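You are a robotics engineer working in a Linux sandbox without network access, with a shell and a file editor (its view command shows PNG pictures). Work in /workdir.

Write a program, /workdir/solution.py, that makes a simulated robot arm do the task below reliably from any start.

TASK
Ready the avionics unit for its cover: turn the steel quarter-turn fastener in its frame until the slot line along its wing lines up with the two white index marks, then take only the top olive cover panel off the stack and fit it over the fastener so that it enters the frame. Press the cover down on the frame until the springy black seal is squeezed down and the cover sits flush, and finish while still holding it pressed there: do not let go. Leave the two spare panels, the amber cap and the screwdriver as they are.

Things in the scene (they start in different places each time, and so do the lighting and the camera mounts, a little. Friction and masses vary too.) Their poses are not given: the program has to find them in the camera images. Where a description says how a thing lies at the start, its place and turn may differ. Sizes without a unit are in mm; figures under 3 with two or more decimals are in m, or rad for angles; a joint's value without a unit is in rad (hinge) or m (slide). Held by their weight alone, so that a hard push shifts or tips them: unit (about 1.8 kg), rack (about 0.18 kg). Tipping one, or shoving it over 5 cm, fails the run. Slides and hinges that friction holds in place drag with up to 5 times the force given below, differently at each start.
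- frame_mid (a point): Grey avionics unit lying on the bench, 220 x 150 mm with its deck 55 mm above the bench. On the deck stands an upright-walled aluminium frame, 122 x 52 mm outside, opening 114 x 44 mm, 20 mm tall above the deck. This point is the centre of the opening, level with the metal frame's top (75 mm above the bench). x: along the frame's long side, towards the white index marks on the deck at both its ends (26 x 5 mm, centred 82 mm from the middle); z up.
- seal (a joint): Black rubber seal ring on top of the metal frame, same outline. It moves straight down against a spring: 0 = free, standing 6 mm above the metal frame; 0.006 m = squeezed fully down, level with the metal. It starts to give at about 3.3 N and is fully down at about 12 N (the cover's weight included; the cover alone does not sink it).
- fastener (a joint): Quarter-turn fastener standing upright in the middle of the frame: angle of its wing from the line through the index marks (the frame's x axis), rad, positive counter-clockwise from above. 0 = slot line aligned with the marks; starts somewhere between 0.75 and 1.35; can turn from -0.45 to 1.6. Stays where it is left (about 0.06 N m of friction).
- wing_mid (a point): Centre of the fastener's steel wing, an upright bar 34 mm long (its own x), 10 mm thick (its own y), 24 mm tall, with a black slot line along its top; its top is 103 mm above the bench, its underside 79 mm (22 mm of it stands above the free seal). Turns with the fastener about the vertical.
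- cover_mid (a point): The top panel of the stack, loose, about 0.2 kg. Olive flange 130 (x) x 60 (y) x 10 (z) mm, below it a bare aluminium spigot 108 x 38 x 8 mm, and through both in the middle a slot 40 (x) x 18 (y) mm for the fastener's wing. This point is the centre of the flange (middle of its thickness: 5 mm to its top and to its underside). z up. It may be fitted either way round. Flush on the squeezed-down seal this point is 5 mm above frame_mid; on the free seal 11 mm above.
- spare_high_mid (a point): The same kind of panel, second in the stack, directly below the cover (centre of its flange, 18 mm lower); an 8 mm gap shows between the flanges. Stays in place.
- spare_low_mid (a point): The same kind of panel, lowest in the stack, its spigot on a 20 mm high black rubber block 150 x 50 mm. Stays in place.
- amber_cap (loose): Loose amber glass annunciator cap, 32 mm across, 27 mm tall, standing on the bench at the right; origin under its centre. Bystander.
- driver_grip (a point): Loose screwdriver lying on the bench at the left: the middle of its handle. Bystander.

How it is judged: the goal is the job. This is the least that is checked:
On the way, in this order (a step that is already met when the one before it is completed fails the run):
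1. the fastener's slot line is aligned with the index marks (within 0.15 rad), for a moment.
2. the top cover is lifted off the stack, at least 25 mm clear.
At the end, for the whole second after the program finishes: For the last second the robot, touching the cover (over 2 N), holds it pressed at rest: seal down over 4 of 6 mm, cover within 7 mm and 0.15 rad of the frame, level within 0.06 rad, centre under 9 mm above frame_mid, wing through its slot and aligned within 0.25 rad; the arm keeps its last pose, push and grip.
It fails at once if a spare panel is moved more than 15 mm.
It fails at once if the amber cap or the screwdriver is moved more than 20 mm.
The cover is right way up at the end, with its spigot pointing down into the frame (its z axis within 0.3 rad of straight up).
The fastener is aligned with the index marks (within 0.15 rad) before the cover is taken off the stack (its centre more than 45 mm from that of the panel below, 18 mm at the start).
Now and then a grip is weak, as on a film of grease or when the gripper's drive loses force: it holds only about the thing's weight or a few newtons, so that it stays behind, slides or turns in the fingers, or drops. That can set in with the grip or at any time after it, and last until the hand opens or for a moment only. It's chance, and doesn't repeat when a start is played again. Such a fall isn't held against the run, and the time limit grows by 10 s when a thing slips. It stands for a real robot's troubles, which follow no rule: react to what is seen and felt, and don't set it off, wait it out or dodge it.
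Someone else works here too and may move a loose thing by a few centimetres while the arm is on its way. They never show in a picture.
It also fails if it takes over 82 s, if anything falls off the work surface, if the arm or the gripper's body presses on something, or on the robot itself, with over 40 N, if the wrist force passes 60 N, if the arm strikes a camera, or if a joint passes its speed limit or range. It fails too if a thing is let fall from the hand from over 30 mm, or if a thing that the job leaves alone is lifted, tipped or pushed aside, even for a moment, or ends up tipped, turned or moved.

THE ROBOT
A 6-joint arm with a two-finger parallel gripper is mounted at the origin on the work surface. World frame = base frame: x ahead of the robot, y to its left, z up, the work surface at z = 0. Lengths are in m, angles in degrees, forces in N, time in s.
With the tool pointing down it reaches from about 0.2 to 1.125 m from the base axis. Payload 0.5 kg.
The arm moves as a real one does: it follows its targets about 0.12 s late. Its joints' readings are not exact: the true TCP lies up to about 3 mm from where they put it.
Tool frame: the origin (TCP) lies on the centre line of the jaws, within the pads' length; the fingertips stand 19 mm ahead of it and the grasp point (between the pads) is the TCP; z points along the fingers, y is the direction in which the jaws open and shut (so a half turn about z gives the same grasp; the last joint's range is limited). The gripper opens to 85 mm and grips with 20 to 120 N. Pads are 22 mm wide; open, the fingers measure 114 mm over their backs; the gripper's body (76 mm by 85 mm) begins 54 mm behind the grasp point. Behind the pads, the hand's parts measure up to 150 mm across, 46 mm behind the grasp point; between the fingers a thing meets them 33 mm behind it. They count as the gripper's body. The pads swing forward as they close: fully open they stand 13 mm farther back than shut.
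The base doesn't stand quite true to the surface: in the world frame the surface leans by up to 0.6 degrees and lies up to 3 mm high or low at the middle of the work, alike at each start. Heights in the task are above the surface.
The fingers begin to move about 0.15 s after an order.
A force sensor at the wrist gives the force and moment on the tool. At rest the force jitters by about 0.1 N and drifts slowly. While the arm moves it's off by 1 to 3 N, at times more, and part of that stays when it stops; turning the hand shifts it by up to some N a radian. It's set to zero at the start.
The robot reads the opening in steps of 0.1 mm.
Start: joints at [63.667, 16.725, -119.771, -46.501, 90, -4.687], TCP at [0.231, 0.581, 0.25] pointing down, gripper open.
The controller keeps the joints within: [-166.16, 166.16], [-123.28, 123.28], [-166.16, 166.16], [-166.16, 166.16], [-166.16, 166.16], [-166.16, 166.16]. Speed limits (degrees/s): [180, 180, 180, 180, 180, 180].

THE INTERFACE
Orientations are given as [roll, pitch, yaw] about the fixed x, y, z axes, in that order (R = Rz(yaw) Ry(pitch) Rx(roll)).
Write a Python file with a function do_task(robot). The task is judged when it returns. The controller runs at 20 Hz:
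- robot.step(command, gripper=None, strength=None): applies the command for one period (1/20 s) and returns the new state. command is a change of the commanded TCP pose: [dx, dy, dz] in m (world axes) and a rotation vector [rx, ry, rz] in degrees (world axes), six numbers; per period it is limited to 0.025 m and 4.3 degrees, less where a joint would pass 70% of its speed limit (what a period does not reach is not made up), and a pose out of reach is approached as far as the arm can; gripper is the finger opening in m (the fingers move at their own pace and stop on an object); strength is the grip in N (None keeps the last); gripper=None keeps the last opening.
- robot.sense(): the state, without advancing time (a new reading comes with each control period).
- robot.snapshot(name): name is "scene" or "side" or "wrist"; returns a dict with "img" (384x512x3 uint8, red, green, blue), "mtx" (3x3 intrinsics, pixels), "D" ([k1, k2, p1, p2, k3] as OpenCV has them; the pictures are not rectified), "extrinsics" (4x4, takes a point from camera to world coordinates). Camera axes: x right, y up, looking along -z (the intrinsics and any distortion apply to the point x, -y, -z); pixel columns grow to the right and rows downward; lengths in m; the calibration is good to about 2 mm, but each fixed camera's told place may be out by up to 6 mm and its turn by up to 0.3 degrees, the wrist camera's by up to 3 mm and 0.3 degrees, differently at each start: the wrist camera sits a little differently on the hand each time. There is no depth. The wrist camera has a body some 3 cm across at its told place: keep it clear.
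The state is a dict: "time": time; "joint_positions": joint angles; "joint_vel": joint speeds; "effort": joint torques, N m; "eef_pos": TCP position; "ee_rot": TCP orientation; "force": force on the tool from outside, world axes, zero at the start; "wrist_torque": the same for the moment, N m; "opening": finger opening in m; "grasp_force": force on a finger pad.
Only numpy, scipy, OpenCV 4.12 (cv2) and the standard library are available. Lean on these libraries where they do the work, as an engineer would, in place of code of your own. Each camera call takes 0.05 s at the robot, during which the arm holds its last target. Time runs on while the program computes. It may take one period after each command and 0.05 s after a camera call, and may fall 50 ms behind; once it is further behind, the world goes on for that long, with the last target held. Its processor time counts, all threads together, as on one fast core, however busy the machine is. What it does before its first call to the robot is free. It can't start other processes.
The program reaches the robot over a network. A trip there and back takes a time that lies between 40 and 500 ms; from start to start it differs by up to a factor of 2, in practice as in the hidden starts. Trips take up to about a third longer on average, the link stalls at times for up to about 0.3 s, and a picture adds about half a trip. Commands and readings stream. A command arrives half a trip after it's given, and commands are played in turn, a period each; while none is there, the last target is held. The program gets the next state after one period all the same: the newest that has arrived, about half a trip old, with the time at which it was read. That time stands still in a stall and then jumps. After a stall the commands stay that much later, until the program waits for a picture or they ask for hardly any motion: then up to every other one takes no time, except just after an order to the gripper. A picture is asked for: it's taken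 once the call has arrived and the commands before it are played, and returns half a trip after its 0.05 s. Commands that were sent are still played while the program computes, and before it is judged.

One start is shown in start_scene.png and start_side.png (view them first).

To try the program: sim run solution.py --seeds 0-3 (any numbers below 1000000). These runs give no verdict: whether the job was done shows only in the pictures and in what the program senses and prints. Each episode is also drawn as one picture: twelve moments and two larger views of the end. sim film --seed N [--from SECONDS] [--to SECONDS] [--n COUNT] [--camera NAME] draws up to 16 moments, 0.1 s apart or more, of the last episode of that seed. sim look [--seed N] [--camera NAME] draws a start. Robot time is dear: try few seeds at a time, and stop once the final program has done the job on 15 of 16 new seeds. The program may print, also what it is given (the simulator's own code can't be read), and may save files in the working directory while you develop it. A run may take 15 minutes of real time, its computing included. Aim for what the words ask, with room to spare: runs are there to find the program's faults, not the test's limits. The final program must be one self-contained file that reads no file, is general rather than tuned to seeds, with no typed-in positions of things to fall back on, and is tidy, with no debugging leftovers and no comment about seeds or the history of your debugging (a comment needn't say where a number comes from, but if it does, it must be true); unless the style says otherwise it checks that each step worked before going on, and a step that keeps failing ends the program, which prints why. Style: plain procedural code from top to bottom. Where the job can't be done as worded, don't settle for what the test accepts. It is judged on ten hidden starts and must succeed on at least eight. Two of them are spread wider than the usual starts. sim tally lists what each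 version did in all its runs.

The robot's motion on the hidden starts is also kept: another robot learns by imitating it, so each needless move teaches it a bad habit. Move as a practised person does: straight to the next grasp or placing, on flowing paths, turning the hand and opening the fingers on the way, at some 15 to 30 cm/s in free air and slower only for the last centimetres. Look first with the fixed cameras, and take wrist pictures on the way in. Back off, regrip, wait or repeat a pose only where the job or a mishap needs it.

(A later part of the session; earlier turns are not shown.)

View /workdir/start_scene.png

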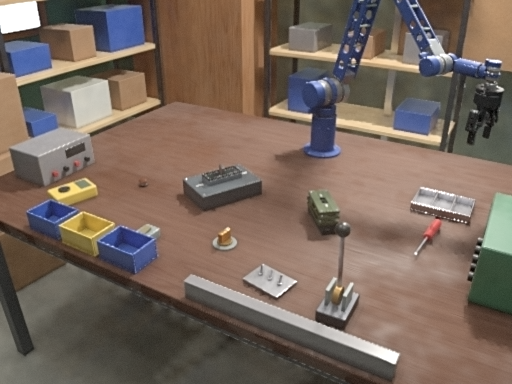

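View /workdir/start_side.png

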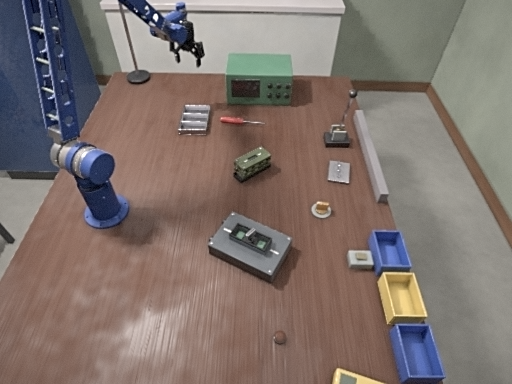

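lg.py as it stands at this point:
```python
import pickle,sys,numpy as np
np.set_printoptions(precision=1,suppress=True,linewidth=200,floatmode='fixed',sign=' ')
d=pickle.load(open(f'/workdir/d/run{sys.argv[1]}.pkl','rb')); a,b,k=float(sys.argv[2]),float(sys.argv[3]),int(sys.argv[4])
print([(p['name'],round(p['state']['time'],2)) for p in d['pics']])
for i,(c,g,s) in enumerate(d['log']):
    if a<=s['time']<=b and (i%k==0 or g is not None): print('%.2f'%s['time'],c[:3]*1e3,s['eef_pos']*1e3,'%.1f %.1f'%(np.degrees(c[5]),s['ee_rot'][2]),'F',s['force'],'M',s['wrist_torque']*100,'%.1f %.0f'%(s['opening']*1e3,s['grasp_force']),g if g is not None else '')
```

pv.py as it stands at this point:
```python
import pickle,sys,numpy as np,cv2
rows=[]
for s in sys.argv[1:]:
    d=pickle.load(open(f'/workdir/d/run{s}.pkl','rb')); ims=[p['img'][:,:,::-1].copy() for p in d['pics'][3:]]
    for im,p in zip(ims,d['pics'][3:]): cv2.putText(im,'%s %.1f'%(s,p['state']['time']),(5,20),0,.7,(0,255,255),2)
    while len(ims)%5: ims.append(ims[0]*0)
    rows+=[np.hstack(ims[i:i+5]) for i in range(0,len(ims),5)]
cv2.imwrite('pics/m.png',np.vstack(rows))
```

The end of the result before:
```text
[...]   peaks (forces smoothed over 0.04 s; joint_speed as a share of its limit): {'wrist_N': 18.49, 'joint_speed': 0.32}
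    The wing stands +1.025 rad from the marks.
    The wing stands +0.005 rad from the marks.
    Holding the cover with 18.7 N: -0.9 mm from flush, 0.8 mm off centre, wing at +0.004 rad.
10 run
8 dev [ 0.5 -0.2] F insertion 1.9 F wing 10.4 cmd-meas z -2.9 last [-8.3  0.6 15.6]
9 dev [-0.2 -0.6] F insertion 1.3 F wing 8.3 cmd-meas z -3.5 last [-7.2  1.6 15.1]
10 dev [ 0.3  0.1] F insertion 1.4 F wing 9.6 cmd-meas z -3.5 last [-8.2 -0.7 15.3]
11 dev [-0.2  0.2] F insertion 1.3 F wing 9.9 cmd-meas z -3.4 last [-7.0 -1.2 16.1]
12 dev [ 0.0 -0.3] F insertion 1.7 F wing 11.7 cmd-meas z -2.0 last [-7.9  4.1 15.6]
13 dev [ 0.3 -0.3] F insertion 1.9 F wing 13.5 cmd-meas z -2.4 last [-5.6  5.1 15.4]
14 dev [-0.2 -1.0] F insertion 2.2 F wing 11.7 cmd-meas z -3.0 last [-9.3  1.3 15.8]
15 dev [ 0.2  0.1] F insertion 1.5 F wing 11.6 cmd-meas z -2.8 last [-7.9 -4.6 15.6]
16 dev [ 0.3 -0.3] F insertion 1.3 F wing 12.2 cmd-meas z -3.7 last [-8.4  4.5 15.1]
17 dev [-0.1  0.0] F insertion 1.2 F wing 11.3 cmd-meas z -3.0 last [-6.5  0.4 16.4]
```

```bash
cd /workdir; python3 lg.py 16 12 26 2 | cut -c1-150; python3 lg.py 9 6.5 10 2 | cut -c1-150; python3 pv.py 16 9; python3 - <<'E'
import pickle,numpy as np
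for s,t in ((8,3.4),(9,4.3),(13,3.9),(16,4.5),(2,3.5),(3,3.9)):
    d=pickle.load(open(f'/workdir/d/run{s}.pkl','rb')); h=d['pics'][3]['state']
    st=min((st for c,g,st in d['log']),key=lambda st:abs(st['time']-t)); print(s,t,h['time'],st['eef_pos']-h['eef_pos'],np.linalg.norm(st['eef_pos']-h['eef_pos']+[0,0,.1]))
E
```

View /workdir/pics/m.png

```text
[('side', 0.26), ('scene', 0.61), ('wrist', 0.97), ('wrist', 5.66), ('wrist', 9.46), ('wrist', 12.69), ('wrist', 16.87), ('wrist', 21.12), ('wrist', 2
12.03 [ 531.6  230.9  131.7] [ 537.2  154.6  135.1] 34.8 28.4 F [-1.4  1.9 -0.7] M [ 1.4  5.6 -3.4] 85.0 0 
12.10 [ 530.5  240.8  130.3] [ 535.3  175.0  136.8] 35.6 30.2 F [ 0.2  1.8 -0.6] M [ 1.5  3.7 -2.7] 85.0 0 
12.22 [ 530.1  244.4  129.2] [ 532.1  204.3  137.8] 36.0 32.7 F [-1.2  0.5  1.0] M [ 2.5  5.4 -2.3] 85.0 0 
12.31 [ 530.0  245.0  129.0] [ 530.0  223.0  137.7] 36.0 34.3 F [-1.2  0.1  0.4] M [ 5.6  6.6 -3.0] 85.0 0 
12.80 [ 529.9  245.1  128.6] [ 529.7  245.0  129.5] 36.1 36.0 F [-0.7 -0.2 -0.2] M [-1.1  3.1 -1.6] 85.0 0 0.078
12.85 [ 529.7  245.4  126.9] [ 529.8  245.0  129.4] 36.4 36.0 F [-0.8 -0.2 -0.2] M [-0.2  3.6 -2.0] 85.0 0 
12.94 [ 528.5  247.4  117.2] [ 529.9  245.1  129.3] 38.3 36.0 F [-0.7 -0.0  0.1] M [-0.6  2.7 -2.4] 85.0 0 
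13.06 [ 527.0  250.0  102.5] [ 529.8  245.1  129.1] 40.7 36.0 F [-0.8 -0.1 -0.1] M [-0.1  3.3 -2.2] 85.0 0 
13.15 [ 526.3  251.2   91.7] [ 529.7  245.0  127.1] 41.8 36.3 F [-1.0 -1.2 -0.4] M [-5.2  4.6 -2.7] 79.5 0 
13.26 [ 526.2  251.2   85.1] [ 531.6  247.7  120.1] 41.8 38.1 F [-1.0  0.5 -0.0] M [-1.0  2.7 -2.1] 78.0 0 
13.36 [ 526.2  251.2   79.0] [ 531.4  250.4  107.5] 41.8 40.1 F [-2.0  0.5 -0.1] M [ 0.3  3.0 -1.8] 78.0 0 
13.45 [ 526.2  251.2   75.0] [ 529.8  251.4   96.3] 41.8 41.3 F [-1.1  1.3 -0.2] M [ 0.3  4.6 -1.6] 78.0 0 
13.55 [ 526.2  251.2   74.1] [ 528.1  251.5   87.4] 41.8 41.7 F [-0.0 -0.6 -0.1] M [-1.4  4.0 -1.9] 78.0 0 
13.58 [ 526.2  251.2   74.1] [ 527.8  251.4   85.1] 41.8 41.7 F [-0.4  0.0  0.7] M [-1.5  3.5 -2.0] 78.0 0 0.074
13.66 [ 526.2  251.2   74.1] [ 527.3  251.4   80.6] 41.8 41.8 F [-0.6  0.6  0.6] M [-1.9  2.5 -1.4] 78.0 0 0.071
13.69 [ 526.2  251.2   74.1] [ 527.1  251.4   78.8] 41.8 41.8 F [-0.8 -0.0  0.3] M [-1.3  3.8 -2.2] 78.0 0 0.06799999999999999
13.76 [ 526.2  251.2   74.1] [ 526.7  251.2   76.0] 41.8 41.8 F [-0.0 -0.1  0.4] M [ 0.4  3.6 -2.3] 78.0 0 0.06499999999999999
13.80 [ 526.2  251.2   74.1] [ 526.5  251.2   75.0] 41.8 41.8 F [-0.5 -0.0 -0.4] M [-0.7  4.1 -2.0] 78.0 0 0.061999999999999986
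13.84 [ 526.2  251.2   74.1] [ 526.4  251.2   74.5] 41.8 41.8 F [-0.7 -0.1 -0.3] M [-1.4  5.2 -2.5] 78.0 0 0.05899999999999998
13.89 [ 526.2  251.2   74.1] [ 526.4  251.2   74.4] 41.8 41.8 F [-0.8  0.0 -0.1] M [ 0.5  3.5 -2.3] 78.0 0 0.05599999999999998
13.96 [ 526.2  251.2   74.1] [ 526.5  251.3   74.4] 41.8 41.8 F [-0.7 -0.0 -0.2] M [-0.7  3.3 -1.8] 74.5 0 0.05299999999999998
13.98 [ 526.2  251.2   74.1] [ 526.5  251.3   74.4] 41.8 41.8 F [-0.9  0.1 -0.0] M [-0.6  3.5 -1.2] 72.6 0 0.0
14.05 [ 526.2  251.2   74.1] [ 526.5  251.3   74.5] 41.8 41.8 F [-0.7 -0.1 -0.0] M [-0.9  3.6 -1.6] 68.5 0 
14.15 [ 526.2  251.2   74.1] [ 526.4  251.3   74.4] 41.8 41.8 F [-0.6 -0.1  0.1] M [-0.5  2.9 -2.6] 62.5 0 
14.23 [ 526.2  251.2   74.1] [ 526.9  251.5   75.0] 41.8 41.9 F [-2.5 -0.5 10.7] M [-9.0 53.8 -0.8] 58.4 61 
14.34 [ 526.2  251.2   76.0] [ 527.1  251.5   75.0] 41.8 41.9 F [-1.3 -0.4  6.1] M [-0.0 25.6 -1.6] 58.3 66 
14.46 [ 526.2  251.2   86.1] [ 526.9  251.5   74.8] 41.8 41.9 F [ 0.1  0.6 -1.3] M [ 3.0 -4.5 -2.0] 59.2 33 
14.55 [ 526.2  251.2  106.6] [ 526.6  251.3   74.6] 41.8 41.8 F [-0.5  0.2  0.1] M [ 1.4 -2.4 -2.5] 59.8 7 
14.66 [ 526.2  251.2  131.7] [ 526.4  251.2   74.5] 41.8 41.9 F [ 0.3  0.0  1.0] M [-0.3 -9.3 -3.2] 59.8 6 
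14.75 [ 526.2  251.1  152.2] [ 524.0  250.3   77.0] 41.8 41.9 F [ 0.2  0.3 -2.4] M [-3.1 -1.6 -2.5] 59.8 6 
14.84 [ 526.4  249.5  162.3] [ 522.0  249.6   90.2] 41.7 41.9 F [-0.3 -0.1 -0.4] M [ 0.9  1.7 -2.8] 57.0 0 
14.95 [ 526.7  247.1  163.8] [ 520.8  249.1  114.4] 41.5 41.9 F [-0.9 -0.4  0.0] M [ 1.0  4.2 -1.7] 40.6 0 0.085
15.06 [ 526.7  247.1  163.8] [ 521.8  249.6  139.4] 41.5 41.9 F [-1.0  0.3  2.0] M [-0.5  1.8 -1.5] 23.4 0 
15.15 [ 526.7  247.1  163.8] [ 522.2  249.7  153.1] 41.5 41.9 F [-1.4 -0.4  1.4] M [-1.1  3.2 -2.7] 8.6 0 
15.25 [ 526.7  247.1  163.8] [ 522.5  249.3  159.4] 41.5 41.8 F [-1.6 -0.2  0.9] M [ 0.7  4.5 -2.1] 0.0 0 
15.35 [ 526.7  247.1  163.8] [ 523.3  248.9  160.9] 41.5 41.7 F [-0.9 -0.0 -0.0] M [ 0.4  2.7 -2.1] 9.7 0 
15.46 [ 526.7  247.1  163.8] [ 524.5  248.4  161.7] 41.5 41.7 F [-0.9 -0.2 -0.3] M [ 0.2  4.2 -3.5] 25.8 0 
15.55 [ 526.7  247.1  163.8] [ 525.3  247.9  162.5] 41.5 41.6 F [-0.7 -0.4  0.3] M [ 0.0  2.3 -1.8] 39.5 0 
15.65 [ 526.7  247.1  163.8] [ 526.0  247.5  163.2] 41.5 41.5 F [-0.7  0.2  0.8] M [-1.3  3.3 -1.7] 54.4 0 
15.74 [ 526.7  247.1  163.8] [ 526.4  247.2  163.6] 41.5 41.5 F [-0.7  0.2  0.4] M [-0.1  4.1 -2.6] 67.7 0 
15.84 [ 526.7  247.1  163.8] [ 526.6  247.0  163.9] 41.5 41.5 F [-1.0  0.2  0.1] M [-0.2  3.7 -3.3] 81.2 0 0.085
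15.95 [ 526.7  247.1  163.8] [ 526.7  246.9  164.1] 41.5 41.4 F [-0.9 -0.1  0.2] M [-1.7  4.0 -2.6] 85.0 0 
16.06 [ 526.7  247.1  163.8] [ 526.8  246.9  164.2] 41.5 41.4 F [-0.8 -0.0  0.0] M [-0.3  4.2 -2.4] 85.0 0 
16.15 [ 526.3  247.2  163.1] [ 526.8  246.9  164.2] 41.5 41.4 F [-0.9  0.0  0.1] M [-0.4  4.1 -2.6] 85.0 0 
16.24 [ 524.5  247.9  159.9] [ 526.8  246.9  164.2] 41.5 41.4 F [-0.9 -0.0  0.1] M [-1.2  4.8 -2.2] 85.0 0 
16.33 [ 522.1  248.8  155.6] [ 526.8  246.9  164.2] 41.5 41.4 F [-0.9 -0.1  0.1] M [-0.6  4.2 -3.1] 85.0 0 
16.45 [ 521.1  249.2  153.8] [ 526.8  246.9  164.2] 41.5 41.4 F [-0.9  0.0  0.1] M [-0.4  4.1 -2.6] 85.0 0 
17.07 [ 521.1  249.3  153.2] [ 521.7  248.7  154.8] 41.5 41.4 F [-0.7  0.1 -0.1] M [ 1.4  3.6 -2.2] 85.0 0 0.078
17.14 [ 521.7  249.6  145.9] [ 521.4  249.0  154.4] 41.5 41.4 F [-0.9  0.4 -0.1] M [ 0.3  4.0 -2.4] 85.0 0 
17.27 [ 523.3  250.5  126.4] [ 521.2  249.2  154.1] 41.6 41.5 F [-0.7 -0.1  0.1] M [-1.2  3.5 -1.7] 85.0 0 
17.37 [ 524.4  251.2  104.8] [ 521.3  249.4  153.5] 41.7 41.5 F [-0.6  0.2  1.0] M [-0.2  4.9 -2.5] 85.0 0 
17.47 [ 524.7  251.4   92.1] [ 522.5  250.0  148.2] 41.8 41.5 F [-1.0  1.2  1.1] M [-1.8  2.9 -2.3] 78.1 0 
17.57 [ 524.7  251.4   85.4] [ 524.1  250.9  132.2] 41.8 41.5 F [ 0.9  0.2  1.4] M [-0.3  2.9 -1.5] 78.0 0 
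17.65 [ 524.7  251.4   79.3] [ 524.5  251.2  114.0] 41.8 41.6 F [ 1.0  1.0 -0.7] M [-2.1  1.1 -1.7] 78.0 0 
17.76 [ 524.7  251.4   75.3] [ 524.1  251.1   95.5] 41.8 41.6 F [-0.4  0.3 -0.4] M [-0.4  4.1 -2.5] 78.0 0 
17.86 [ 524.7  251.4   74.4] [ 524.2  251.2   86.7] 41.8 41.7 F [-0.6  0.4 -0.0] M [-0.2  2.6 -1.6] 78.0 0 
17.91 [ 524.7  251.4   74.4] [ 524.5  251.3   83.7] 41.8 41.7 F [-0.6  0.0  0.7] M [-0.5  3.4 -1.1] 78.0 0 0.074
17.96 [ 524.7  251.4   74.4] [ 524.7  251.3   81.1] 41.8 41.7 F [-0.5 -0.2  0.2] M [-0.2  2.6 -2.8] 78.0 0 0.071
18.01 [ 524.7  251.4   74.4] [ 524.7  251.3   78.7] 41.8 41.7 F [-1.1 -0.6  0.0] M [-0.8  2.9 -3.8] 78.0 0 0.06799999999999999
18.06 [ 524.7  251.4   74.4] [ 524.7  251.4   76.9] 41.8 41.7 F [-1.4  0.1  0.3] M [-1.1  3.0 -2.3] 78.0 0 0.06499999999999999
18.11 [ 524.7  251.4   74.4] [ 524.7  251.3   75.7] 41.8 41.7 F [-1.3 -0.0  0.1] M [-0.4  3.3 -1.0] 78.0 0 0.061999999999999986
18.16 [ 524.7  251.4   74.4] [ 524.7  251.3   75.1] 41.8 41.7 F [-0.6 -0.3  0.2] M [-1.4  4.2 -2.2] 78.0 0 0.05899999999999998
18.21 [ 524.7  251.4   74.4] [ 524.7  251.4   74.9] 41.8 41.7 F [-0.7 -0.0  0.2] M [-1.6  3.3 -2.1] 78.0 0 0.05599999999999998
18.24 [ 524.7  251.4   74.4] [ 524.8  251.4   74.9] 41.8 41.7 F [-0.4 -0.2  0.1] M [-0.8  3.0 -2.2] 77.5 0 0.05299999999999998
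18.31 [ 524.7  251.4   74.4] [ 524.8  251.4   75.0] 41.8 41.8 F [-0.7 -0.1  0.2] M [-0.8  4.4 -1.8] 71.9 0 0.0
18.36 [ 524.7  251.4   74.4] [ 524.8  251.4   75.0] 41.8 41.8 F [-0.7 -0.1  0.2] M [-0.0  3.0 -1.5] 69.0 0 
18.47 [ 524.7  251.4   74.4] [ 524.8  251.4   75.0] 41.8 41.8 F [-0.7 -0.0  0.2] M [-0.4  2.7 -2.0] 62.5 0 
18.56 [ 524.7  251.4   74.4] [ 525.4  251.6   75.6] 41.8 41.8 F [ 0.1 -0.5  2.7] M [-7.2  3.2 -1.6] 58.3 65 
18.66 [ 524.7  251.4   76.3] [ 525.5  251.6   75.5] 41.8 41.8 F [-1.5 -0.5  7.4] M [-1.1 30.1 -1.8] 58.3 66 
18.77 [ 524.7  251.4   86.3] [ 525.5  251.6   75.5] 41.8 41.8 F [-0.6 -0.3  5.1] M [-1.6 -1.1 -3.0] 58.3 66 
18.85 [ 524.7  251.4  106.8] [ 525.2  251.5   75.3] 41.8 41.8 F [-1.3 -0.4  3.0] M [ 4.6 -5.5 -1.7] 58.9 40 
18.95 [ 524.7  251.4  131.8] [ 525.2  251.5   75.2] 41.8 41.8 F [ 0.0  0.2  2.1] M [  5.1 -14.7  -2.9] 59.1 35 
19.06 [ 524.7  251.3  152.3] [ 522.1  250.3   76.9] 41.8 41.8 F [-0.9  0.5 -4.9] M [-0.5  4.0 -2.0] 59.1 33 
19.16 [ 524.9  249.6  162.3] [ 519.9  249.5   91.2] 41.6 41.8 F [-1.7 -0.2 -1.1] M [-1.7  2.1 -1.4] 57.8 0 
19.26 [ 525.2  247.2  163.8] [ 519.0  249.2  114.0] 41.4 41.8 F [-0.6 -1.5 -0.5] M [ 0.2  3.5 -2.5] 42.7 0 0.085
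19.37 [ 525.2  247.2  163.8] [ 520.1  249.6  139.0] 41.4 41.8 F [-0.9  0.9  2.2] M [ 1.8  0.4 -1.1] 25.5 0 
19.45 [ 525.2  247.2  163.8] [ 520.6  249.8  151.8] 41.4 41.8 F [-0.1  0.1  1.3] M [-1.6  2.2 -1.6] 12.2 0 
19.55 [ 525.2  247.2  163.8] [ 520.8  249.3  158.7] 41.4 41.7 F [ 0.1 -0.4  0.5] M [-1.1  2.1 -1.7] 0.1 0 
19.66 [ 525.2  247.2  163.8] [ 521.8  248.9  160.6] 41.4 41.6 F [-1.4 -0.1 -0.0] M [ 0.7  3.2 -1.9] 9.7 0 
19.76 [ 525.2  247.2  163.8] [ 522.9  248.4  161.5] 41.4 41.6 F [-0.6 -0.1 -0.0] M [-1.3  2.6 -2.0] 24.5 0 
19.87 [ 525.2  247.2  163.8] [ 523.9  247.9  162.5] 41.4 41.5 F [-0.6  0.2 -0.1] M [ 1.1  2.9 -1.5] 40.8 0 
19.97 [ 525.2  247.2  163.8] [ 524.5  247.5  163.2] 41.4 41.4 F [-0.7  0.0 -0.1] M [ 1.6  2.1 -1.1] 55.6 0 
20.06 [ 525.2  247.2  163.8] [ 524.9  247.2  163.6] 41.4 41.4 F [-0.2  0.4 -0.3] M [ 1.1  1.7 -1.0] 68.8 0 
20.12 [ 525.2  247.2  163.8] [ 525.0  247.1  163.9] 41.4 41.4 F [-0.5 -0.0  0.0] M [-0.0  1.9 -0.9] 76.8 0 0.085
20.17 [ 525.2  247.2  163.8] [ 525.1  247.1  164.0] 41.4 41.4 F [-0.5  0.2  0.0] M [ 0.0  3.0 -1.5] 83.3 0 
20.24 [ 525.2  247.2  163.8] [ 525.2  247.0  164.1] 41.4 41.4 F [-0.6  0.1  0.0] M [ 0.0  2.4 -2.1] 85.0 0 
20.35 [ 525.1  247.2  163.8] [ 525.2  247.0  164.2] 41.4 41.4 F [-0.6  0.2  0.2] M [-0.2  2.5 -1.3] 85.0 0 
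20.46 [ 524.0  247.6  162.9] [ 525.3  247.0  164.2] 41.4 41.4 F [-0.6  0.1  0.1] M [ 0.3  2.6 -2.2] 85.0 0 
20.56 [ 521.4  248.4  160.8] [ 525.3  247.0  164.2] 41.4 41.4 F [-0.5  0.0  0.2] M [-0.3  2.3 -1.8] 85.0 0 
20.64 [ 519.5  249.1  159.2] [ 525.3  247.0  164.2] 41.4 41.4 F [-0.5 -0.1  0.1] M [-0.4  2.5 -2.3] 85.0 0 
20.76 [ 519.0  249.2  158.9] [ 525.3  247.0  164.2] 41.4 41.4 F [-0.5  0.0  0.1] M [ 0.0  3.1 -1.6] 85.0 0 
21.31 [ 519.0  249.2  158.4] [ 520.1  248.8  162.3] 41.4 41.3 F [-1.0 -0.5  0.2] M [-2.7  5.1 -2.2] 85.0 0 0.078
21.36 [ 519.1  249.2  156.5] [ 519.9  249.0  161.9] 41.4 41.3 F [-0.9 -0.3 -0.0] M [-1.8  4.1 -2.1] 85.0 0 
21.47 [ 519.3  249.2  144.7] [ 519.4  249.2  160.7] 41.6 41.4 F [-0.9  0.0 -0.3] M [-0.5  2.4 -1.7] 85.0 0 
21.56 [ 519.5  249.1  123.6] [ 519.2  249.3  159.9] 41.9 41.4 F [-0.9 -0.3 -0.2] M [-1.2  2.5 -1.5] 85.0 0 
21.67 [ 519.6  249.1  103.9] [ 519.5  249.4  158.1] 42.0 41.4 F [-0.2  0.6  1.2] M [-1.9  1.7 -1.6] 81.5 0 
21.77 [ 519.6  249.1   92.2] [ 520.2  249.7  149.5] 42.0 41.5 F [ 0.3 -0.6  2.0] M [-0.1  3.9 -2.1] 78.0 0 
21.86 [ 519.6  249.1   85.5] [ 520.4  249.7  133.1] 42.0 41.7 F [-1.5  2.4  1.7] M [-0.2  4.2 -2.2] 78.0 0 
21.97 [ 519.6  249.1   79.4] [ 519.6  249.4  110.4] 42.0 41.8 F [-1.8 -0.8 -0.6] M [-0.0  4.7 -3.1] 78.0 0 
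22.05 [ 519.6  249.1   75.4] [ 519.0  249.2   97.1] 42.0 41.9 F [-1.7 -0.1 -1.5] M [ 1.3  3.2 -2.0] 78.0 0 
22.18 [ 519.6  249.1   74.6] [ 519.1  249.3   86.3] 42.0 41.9 F [-0.5  0.9  1.1] M [-0.4  4.3 -2.6] 78.0 0 
22.21 [ 519.6  249.1   74.6] [ 519.3  249.3   84.4] 42.0 42.0 F [-0.8  0.1  1.0] M [-0.7  2.6 -2.6] 78.0 0 0.074
22.27 [ 519.6  249.1   74.6] [ 519.6  249.4   80.8] 42.0 42.0 F [-0.9  0.3  0.4] M [-0.5  2.2 -1.7] 78.0 0 0.071
22.32 [ 519.6  249.1   74.6] [ 519.6  249.4   78.5] 42.0 42.0 F [-1.1  0.3  0.4] M [-0.1  2.7 -1.7] 78.0 0 0.06799999999999999
22.37 [ 519.6  249.1   74.6] [ 519.5  249.4   76.9] 42.0 42.0 F [-1.5 -0.0 -0.0] M [-1.3  4.4 -2.5] 78.0 0 0.06499999999999999
22.43 [ 519.6  249.1   74.6] [ 519.5  249.4   75.5] 42.0 42.0 F [-1.4 -0.3 -0.4] M [-1.3  3.7 -2.9] 78.0 0 0.061999999999999986
22.47 [ 519.6  249.1   74.6] [ 519.5  249.4   75.1] 42.0 42.0 F [-1.3 -0.7 -0.4] M [-1.2  4.7 -3.1] 78.0 0 0.05899999999999998
22.51 [ 519.6  249.1   74.6] [ 519.5  249.4   75.0] 42.0 42.0 F [-1.0 -0.5 -0.2] M [-0.0  3.6 -3.0] 78.0 0 0.05599999999999998
22.57 [ 519.6  249.1   74.6] [ 519.6  249.4   75.0] 42.0 42.0 F [-0.9 -0.2 -0.4] M [-0.2  4.4 -3.2] 74.9 0 0.05299999999999998
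22.62 [ 519.6  249.1   74.6] [ 519.6  249.4   75.0] 42.0 42.0 F [-0.9 -0.2 -0.5] M [ 0.9  4.5 -2.7] 71.2 0 0.0
22.67 [ 519.6  249.1   74.6] [ 519.6  249.4   75.0] 42.0 42.0 F [-1.0 -0.2 -0.4] M [ 0.0  4.7 -2.5] 68.5 0 
22.76 [ 519.6  249.1   74.6] [ 519.6  249.4   75.0] 42.0 42.0 F [-0.9 -0.1 -0.4] M [ 0.5  3.5 -2.1] 62.9 0 
22.88 [ 519.6  249.1   74.6] [ 520.2  249.7   75.6] 42.0 42.0 F [-2.4 -0.9 13.3] M [-6.6 59.4 -1.3] 58.3 67 
22.96 [ 519.6  249.1   76.4] [ 520.2  249.8   75.6] 42.0 42.0 F [-1.7 -0.4  6.6] M [ 1.2 29.9 -1.8] 58.3 66 
23.07 [ 519.6  249.1   86.4] [ 520.2  249.8   75.6] 42.0 42.0 F [-1.5 -0.4  6.3] M [-0.3 26.7 -2.8] 58.3 66 
23.17 [ 519.6  249.1  106.9] [ 520.2  249.8   75.6] 42.0 42.0 F [-1.5 -0.4  6.6] M [-0.0 26.7 -3.2] 58.3 66 
23.27 [ 519.6  249.1  131.8] [ 520.2  249.8   75.6] 42.0 42.0 F [-0.7 -0.1  6.8] M [ 6.9  9.7 -3.4] 58.3 66 
23.37 [ 519.7  249.0  152.3] [ 517.0  248.5   77.9] 42.0 42.0 F [-0.3 -1.1 -4.0] M [-1.6  0.9 -1.5] 58.3 65 
23.48 [ 519.9  247.3  162.3] [ 514.2  247.5   94.3] 41.8 42.0 F [ 0.3  0.0 -1.2] M [-1.1  3.0 -2.1] 58.3 65 
23.57 [ 520.7  240.8  164.2] [ 513.2  247.1  115.1] 41.2 42.0 F [-1.0 -2.0 -2.2] M [-1.2  2.3 -1.6] 58.3 65 
23.67 [ 522.6  226.9  164.2] [ 514.3  247.5  137.9] 39.8 42.0 F [ 0.5 -1.2 -1.0] M [ 1.6  1.2 -2.4] 58.3 65 
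23.76 [ 525.3  205.7  164.2] [ 514.8  247.7  151.6] 37.8 42.0 F [-2.4  0.6 -1.2] M [ 8.9  3.5 -1.7] 58.3 65 
23.87 [ 528.8  179.7  164.2] [ 516.4  243.4  158.6] 35.3 41.6 F [-0.5  1.0 -2.5] M [ 7.1  8.5 -1.1] 58.3 65 
23.97 [ 532.4  152.1  164.2] [ 521.7  232.7  162.1] 32.6 40.4 F [ 0.4  1.2 -0.2] M [11.0 -1.9 -2.3] 58.3 65 
24.07 [ 536.0  124.4  164.2] [ 525.4  213.3  163.2] 29.9 38.5 F [-0.1  1.6 -2.5] M [ 4.8  5.4 -1.3] 58.3 65 
24.15 [ 539.7   96.7  164.2] [ 528.1  192.8  163.3] 27.3 36.6 F [-2.2  0.8 -1.5] M [ 5.5  3.8 -2.3] 58.3 65 
24.27 [ 543.3   68.9  164.2] [ 532.6  158.8  163.3] 24.6 33.3 F [-0.1  0.7 -1.9] M [ 0.8  4.3 -2.8] 58.3 65 
24.37 [ 547.0   41.2  164.2] [ 536.0  133.2  163.3] 21.9 30.8 F [ 0.7  2.1 -1.3] M [ 1.3  5.1 -2.6] 58.3 65 
24.47 [ 550.6   13.5  164.2] [ 539.7  105.4  163.4] 19.2 28.1 F [-2.1 -0.5 -3.7] M [ 1.4  4.8 -4.3] 58.3 65 
24.57 [554.2 -14.2 164.2] [ 543.7   75.2  163.4] 16.6 25.2 F [-0.7  1.0 -4.0] M [ 1.2  3.0 -2.0] 58.3 65 
24.68 [557.9 -41.9 164.2] [ 546.8   47.5  163.4] 13.9 22.5 F [-0.7  1.3 -0.7] M [ 0.7  2.3 -3.0] 58.3 65 
24.77 [561.5 -69.6 164.2] [ 548.4   22.1  163.4] 11.2 20.1 F [-0.8 -1.8 -3.2] M [ 1.8  2.9 -4.3] 58.3 65 
24.88 [565.2 -97.3 164.2] [551.2  -7.7 164.8] 8.5 17.2 F [-3.7 -0.8 -1.7] M [ 0.7  7.4 -4.5] 58.3 65 
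24.97 [ 568.8 -125.1  164.2] [554.9 -33.0 166.9] 5.9 14.7 F [-1.5  0.7 -2.7] M [ 2.3  6.1 -4.2] 58.3 65 
25.07 [ 572.4 -152.8  164.2] [558.8 -60.7 167.7] 3.2 12.0 F [-0.2  0.4 -3.0] M [ 1.8  6.0 -3.1] 58.3 65 
25.16 [ 576.1 -180.5  164.2] [562.1 -86.0 167.9] 0.5 9.6 F [-2.8  1.8 -2.3] M [ 2.5  7.8 -4.2] 58.3 65 
25.27 [ 579.7 -208.1  164.2] [ 566.3 -118.2  168.0] -2.1 6.6 F [-4.3  2.1 -3.7] M [ 3.4  6.3 -3.8] 58.3 65 
25.37 [ 583.1 -234.1  164.2] [ 569.7 -143.5  168.1] -4.6 4.2 F [-3.3  1.6 -2.7] M [ 3.3  8.5 -5.3] 58.3 65 
25.45 [ 585.9 -255.3  164.2] [ 572.7 -166.5  168.1] -6.7 1.9 F [-3.3  0.4 -2.5] M [ 2.7  8.0 -4.8] 58.3 65 
25.57 [ 587.7 -269.2  164.2] [ 577.0 -198.7  168.2] -8.0 -1.2 F [-1.9 -1.1 -3.9] M [ 2.2  8.5 -5.2] 58.3 65 
25.68 [ 588.6 -275.7  162.8] [ 580.8 -227.3  168.3] -8.7 -3.9 F [-1.5 -0.4 -2.2] M [ 0.3  6.9 -4.2] 58.3 65 
25.77 [ 588.8 -277.4  156.4] [ 583.6 -248.0  168.3] -8.8 -5.9 F [-0.6  0.1 -0.6] M [-1.4  6.9 -6.1] 58.3 65 
25.88 [ 588.8 -277.5  146.7] [ 586.4 -265.7  167.4] -8.8 -7.7 F [-0.3  0.7 -1.9] M [-3.5  7.9 -5.3] 58.3 65 
25.98 [ 588.8 -277.5  136.9] [ 588.0 -274.2  165.3] -8.8 -8.5 F [-0.8  0.3 -1.5] M [-2.9  1.8 -4.3] 58.3 65 
[('side', 0.15), ('scene', 0.35), ('wrist', 0.56), ('wrist', 4.95), ('wrist', 8.72), ('wrist', 11.5), ('wrist', 14.43), ('wrist', 19.33), ('wrist', 22
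6.56 [ 593.7 -233.1  103.4] [ 593.6 -233.1  103.7] 85.7 85.9 F [-1.7  1.7  5.7] M [25.5 38.6 -2.5] 8.8 42 
6.66 [ 593.7 -233.1  103.4] [ 593.6 -233.2  103.7] 83.5 85.9 F [-2.0  1.5  5.8] M [26.5 44.5 -2.5] 8.8 42 
6.76 [ 593.7 -233.1  103.4] [ 593.6 -233.1  103.7] 78.3 85.8 F [-1.8  1.3  5.5] M [ 25.5  43.8   5.3] 8.8 42 
6.85 [ 593.7 -233.1  103.4] [ 593.6 -233.1  103.7] 72.2 84.1 F [-1.6  1.2  5.3] M [ 19.4  35.0  25.1] 8.8 42 
6.95 [ 593.7 -233.1  103.4] [ 593.7 -233.2  103.7] 66.2 79.8 F [ 0.2  0.4  4.0] M [11.6 -0.1 27.0] 8.8 42 
7.05 [ 593.7 -233.1  103.4] [ 593.8 -233.2  103.7] 60.1 74.1 F [ 2.2  0.1  0.8] M [ -5.0 -35.5  26.9] 8.8 42 
7.16 [ 593.7 -233.1  103.4] [ 593.8 -233.2  103.7] 54.0 67.6 F [ 1.3 -1.7  1.6] M [ -6.0 -10.1  28.2] 8.8 42 
7.26 [ 593.7 -233.1  103.4] [ 593.7 -233.2  103.7] 47.9 61.6 F [ 0.5 -1.2  0.8] M [-10.5 -15.4  27.2] 8.8 42 
7.36 [ 593.7 -233.1  103.4] [ 593.8 -233.2  103.7] 41.9 55.5 F [ 1.0 -2.5  1.7] M [-12.5 -11.5  28.5] 8.8 42 
7.46 [ 593.7 -233.1  103.4] [ 593.7 -233.2  103.7] 35.8 49.4 F [ 0.4 -1.0  2.0] M [-15.6  -9.6  27.8] 8.8 42 
7.55 [ 593.7 -233.1  103.4] [ 593.8 -233.2  103.7] 29.7 43.9 F [ 0.2 -1.3  1.6] M [-17.9  -7.9  27.0] 8.8 42 
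7.65 [ 593.7 -233.1  103.4] [ 593.8 -233.2  103.7] 23.7 37.8 F [ 0.3 -2.0  1.9] M [-19.8  -4.5  28.8] 8.8 42 
7.76 [ 593.7 -233.1  103.4] [ 593.7 -233.3  103.7] 18.4 31.2 F [ 0.2 -1.5  1.6] M [-21.8  -2.7  28.1] 8.8 42 
7.86 [ 593.7 -233.1  103.4] [ 593.7 -233.3  103.7] 16.2 25.2 F [ 1.0 -1.8 -0.3] M [-25.6   0.7  29.4] 8.8 42 
7.96 [ 593.7 -233.1  103.4] [ 593.7 -233.3  103.7] 16.1 20.1 F [ 0.5 -1.8  1.9] M [-28.6   3.0  27.0] 8.8 42 
8.06 [ 593.7 -233.1  103.4] [ 593.7 -233.3  103.7] 16.1 17.3 F [ 0.7 -2.6  1.7] M [-31.7   3.5  28.6] 8.8 42 
8.11 [ 593.7 -233.1  103.4] [ 593.8 -233.3  103.7] 16.1 16.7 F [-0.3 -2.8  1.6] M [-31.9   3.1  29.2] 8.8 42 0.085
8.16 [ 593.7 -233.1  103.4] [ 593.7 -233.3  103.7] 16.1 16.4 F [ 0.0 -2.6  1.8] M [-32.0   3.6  27.5] 8.8 42 
8.25 [ 593.7 -233.1  103.4] [ 593.7 -233.3  103.7] 16.1 16.2 F [-0.1 -2.7  1.9] M [-33.9   3.9  28.8] 8.8 42 
8.36 [ 593.7 -233.1  103.4] [ 593.5 -233.1  103.5] 16.1 16.0 F [-2.1 -0.4 -0.9] M [ 3.0  6.4  2.4] 13.5 0 
8.45 [ 593.7 -233.1  103.4] [ 593.6 -233.2  103.6] 16.1 16.0 F [-1.0 -1.1 -0.9] M [-1.4 -1.2  2.4] 27.1 0 
8.88 [ 593.7 -233.1  103.4] [ 593.6 -233.1  103.6] 16.1 16.0 F [-0.5 -0.4 -0.3] M [-0.4 -1.0  1.8] 85.0 0 
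8.98 [ 593.7 -233.3  103.4] [ 593.5 -233.0  103.4] 16.2 16.0 F [-0.7 -0.8 -0.5] M [ 0.2 -0.2  1.6] 85.0 0 
9.08 [ 593.7 -233.6  103.4] [ 593.5 -233.0  103.4] 16.5 16.0 F [-0.9 -0.7 -0.4] M [ 0.0 -1.1  2.1] 85.0 0 
9.18 [ 593.7 -233.9  103.3] [ 593.5 -233.0  103.4] 16.7 16.2 F [-0.8 -0.7 -0.2] M [ 1.0 -1.2  2.0] 85.0 0 
9.28 [ 593.7 -234.0  103.2] [ 593.3 -233.1  103.4] 16.8 16.4 F [-0.8 -1.1 -0.2] M [ 0.7 -0.0  1.8] 85.0 0 
9.38 [ 593.7 -234.0  103.2] [ 593.1 -233.6  103.3] 16.8 16.6 F [-0.9 -0.5 -0.7] M [ 0.4 -0.7  1.3] 85.0 0 
9.48 [ 593.7 -234.0  103.2] [ 593.0 -233.8  103.3] 16.8 16.7 F [-0.6 -0.9 -0.2] M [-0.1 -0.8  2.4] 85.0 0 0.024
9.53 [ 593.7 -234.0  103.2] [ 593.0 -233.8  103.3] 16.8 16.8 F [-0.6 -0.9 -0.3] M [ 0.6  0.3  2.5] 85.0 0 0.021
9.57 [ 593.7 -234.0  103.2] [ 593.0 -233.8  103.3] 16.8 16.8 F [-0.8 -1.0 -0.4] M [-0.0 -0.3  2.0] 85.0 0 0.018000000000000002
9.62 [ 593.7 -234.0  103.2] [ 593.0 -233.8  103.3] 16.8 16.8 F [-0.7 -0.9 -0.3] M [ 0.5  0.0  1.9] 85.0 0 0.015000000000000003
9.68 [ 593.7 -234.0  103.2] [ 593.0 -233.8  103.3] 16.8 16.8 F [-0.8 -0.9 -0.3] M [-0.1 -0.7  1.9] 85.0 0 0.012000000000000004
9.73 [ 593.7 -234.0  103.2] [ 593.0 -233.8  103.3] 16.8 16.8 F [-0.7 -1.0 -0.1] M [ 0.1 -1.4  2.1] 80.5 0 0.009000000000000005
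9.78 [ 593.7 -234.0  103.2] [ 593.0 -233.8  103.3] 16.8 16.8 F [-0.8 -1.0 -0.1] M [ 0.4 -1.4  1.6] 73.9 0 0.006000000000000005
9.83 [ 593.7 -234.0  103.2] [ 593.0 -233.8  103.3] 16.8 16.8 F [-0.9 -0.9 -0.2] M [ 0.0 -0.4  1.7] 67.1 0 0.003000000000000006
9.88 [ 593.7 -234.0  103.2] [ 593.0 -233.8  103.3] 16.8 16.8 F [-0.7 -1.0 -0.1] M [ 0.6 -0.2  1.9] 59.8 0 0.0
9.98 [ 593.7 -234.0  103.2] [ 593.0 -233.8  103.3] 16.8 16.8 F [-0.8 -0.7 -0.3] M [ 0.0 -0.6  2.0] 44.7 0 
8 3.4 4.1083 [-0.06229589  0.09042387  0.02316241] 0.1650037381844706
9 4.3 4.95 [-0.04802629  0.09503166  0.01571644] 0.1572508697522111
13 3.9 4.9083 [-0.07121673  0.19394967  0.02560079] 0.24179299966206663
16 4.5 5.6583 [-0.08959195  0.2149304   0.02722279] 0.26534399166787137
2 3.5 4.2583 [-0.07967823  0.07233299  0.02296503] 0.16340465395533507
3 3.9 5.0 [-0.09013808  0.21144653  0.02720624] 0.2627088452525012
```

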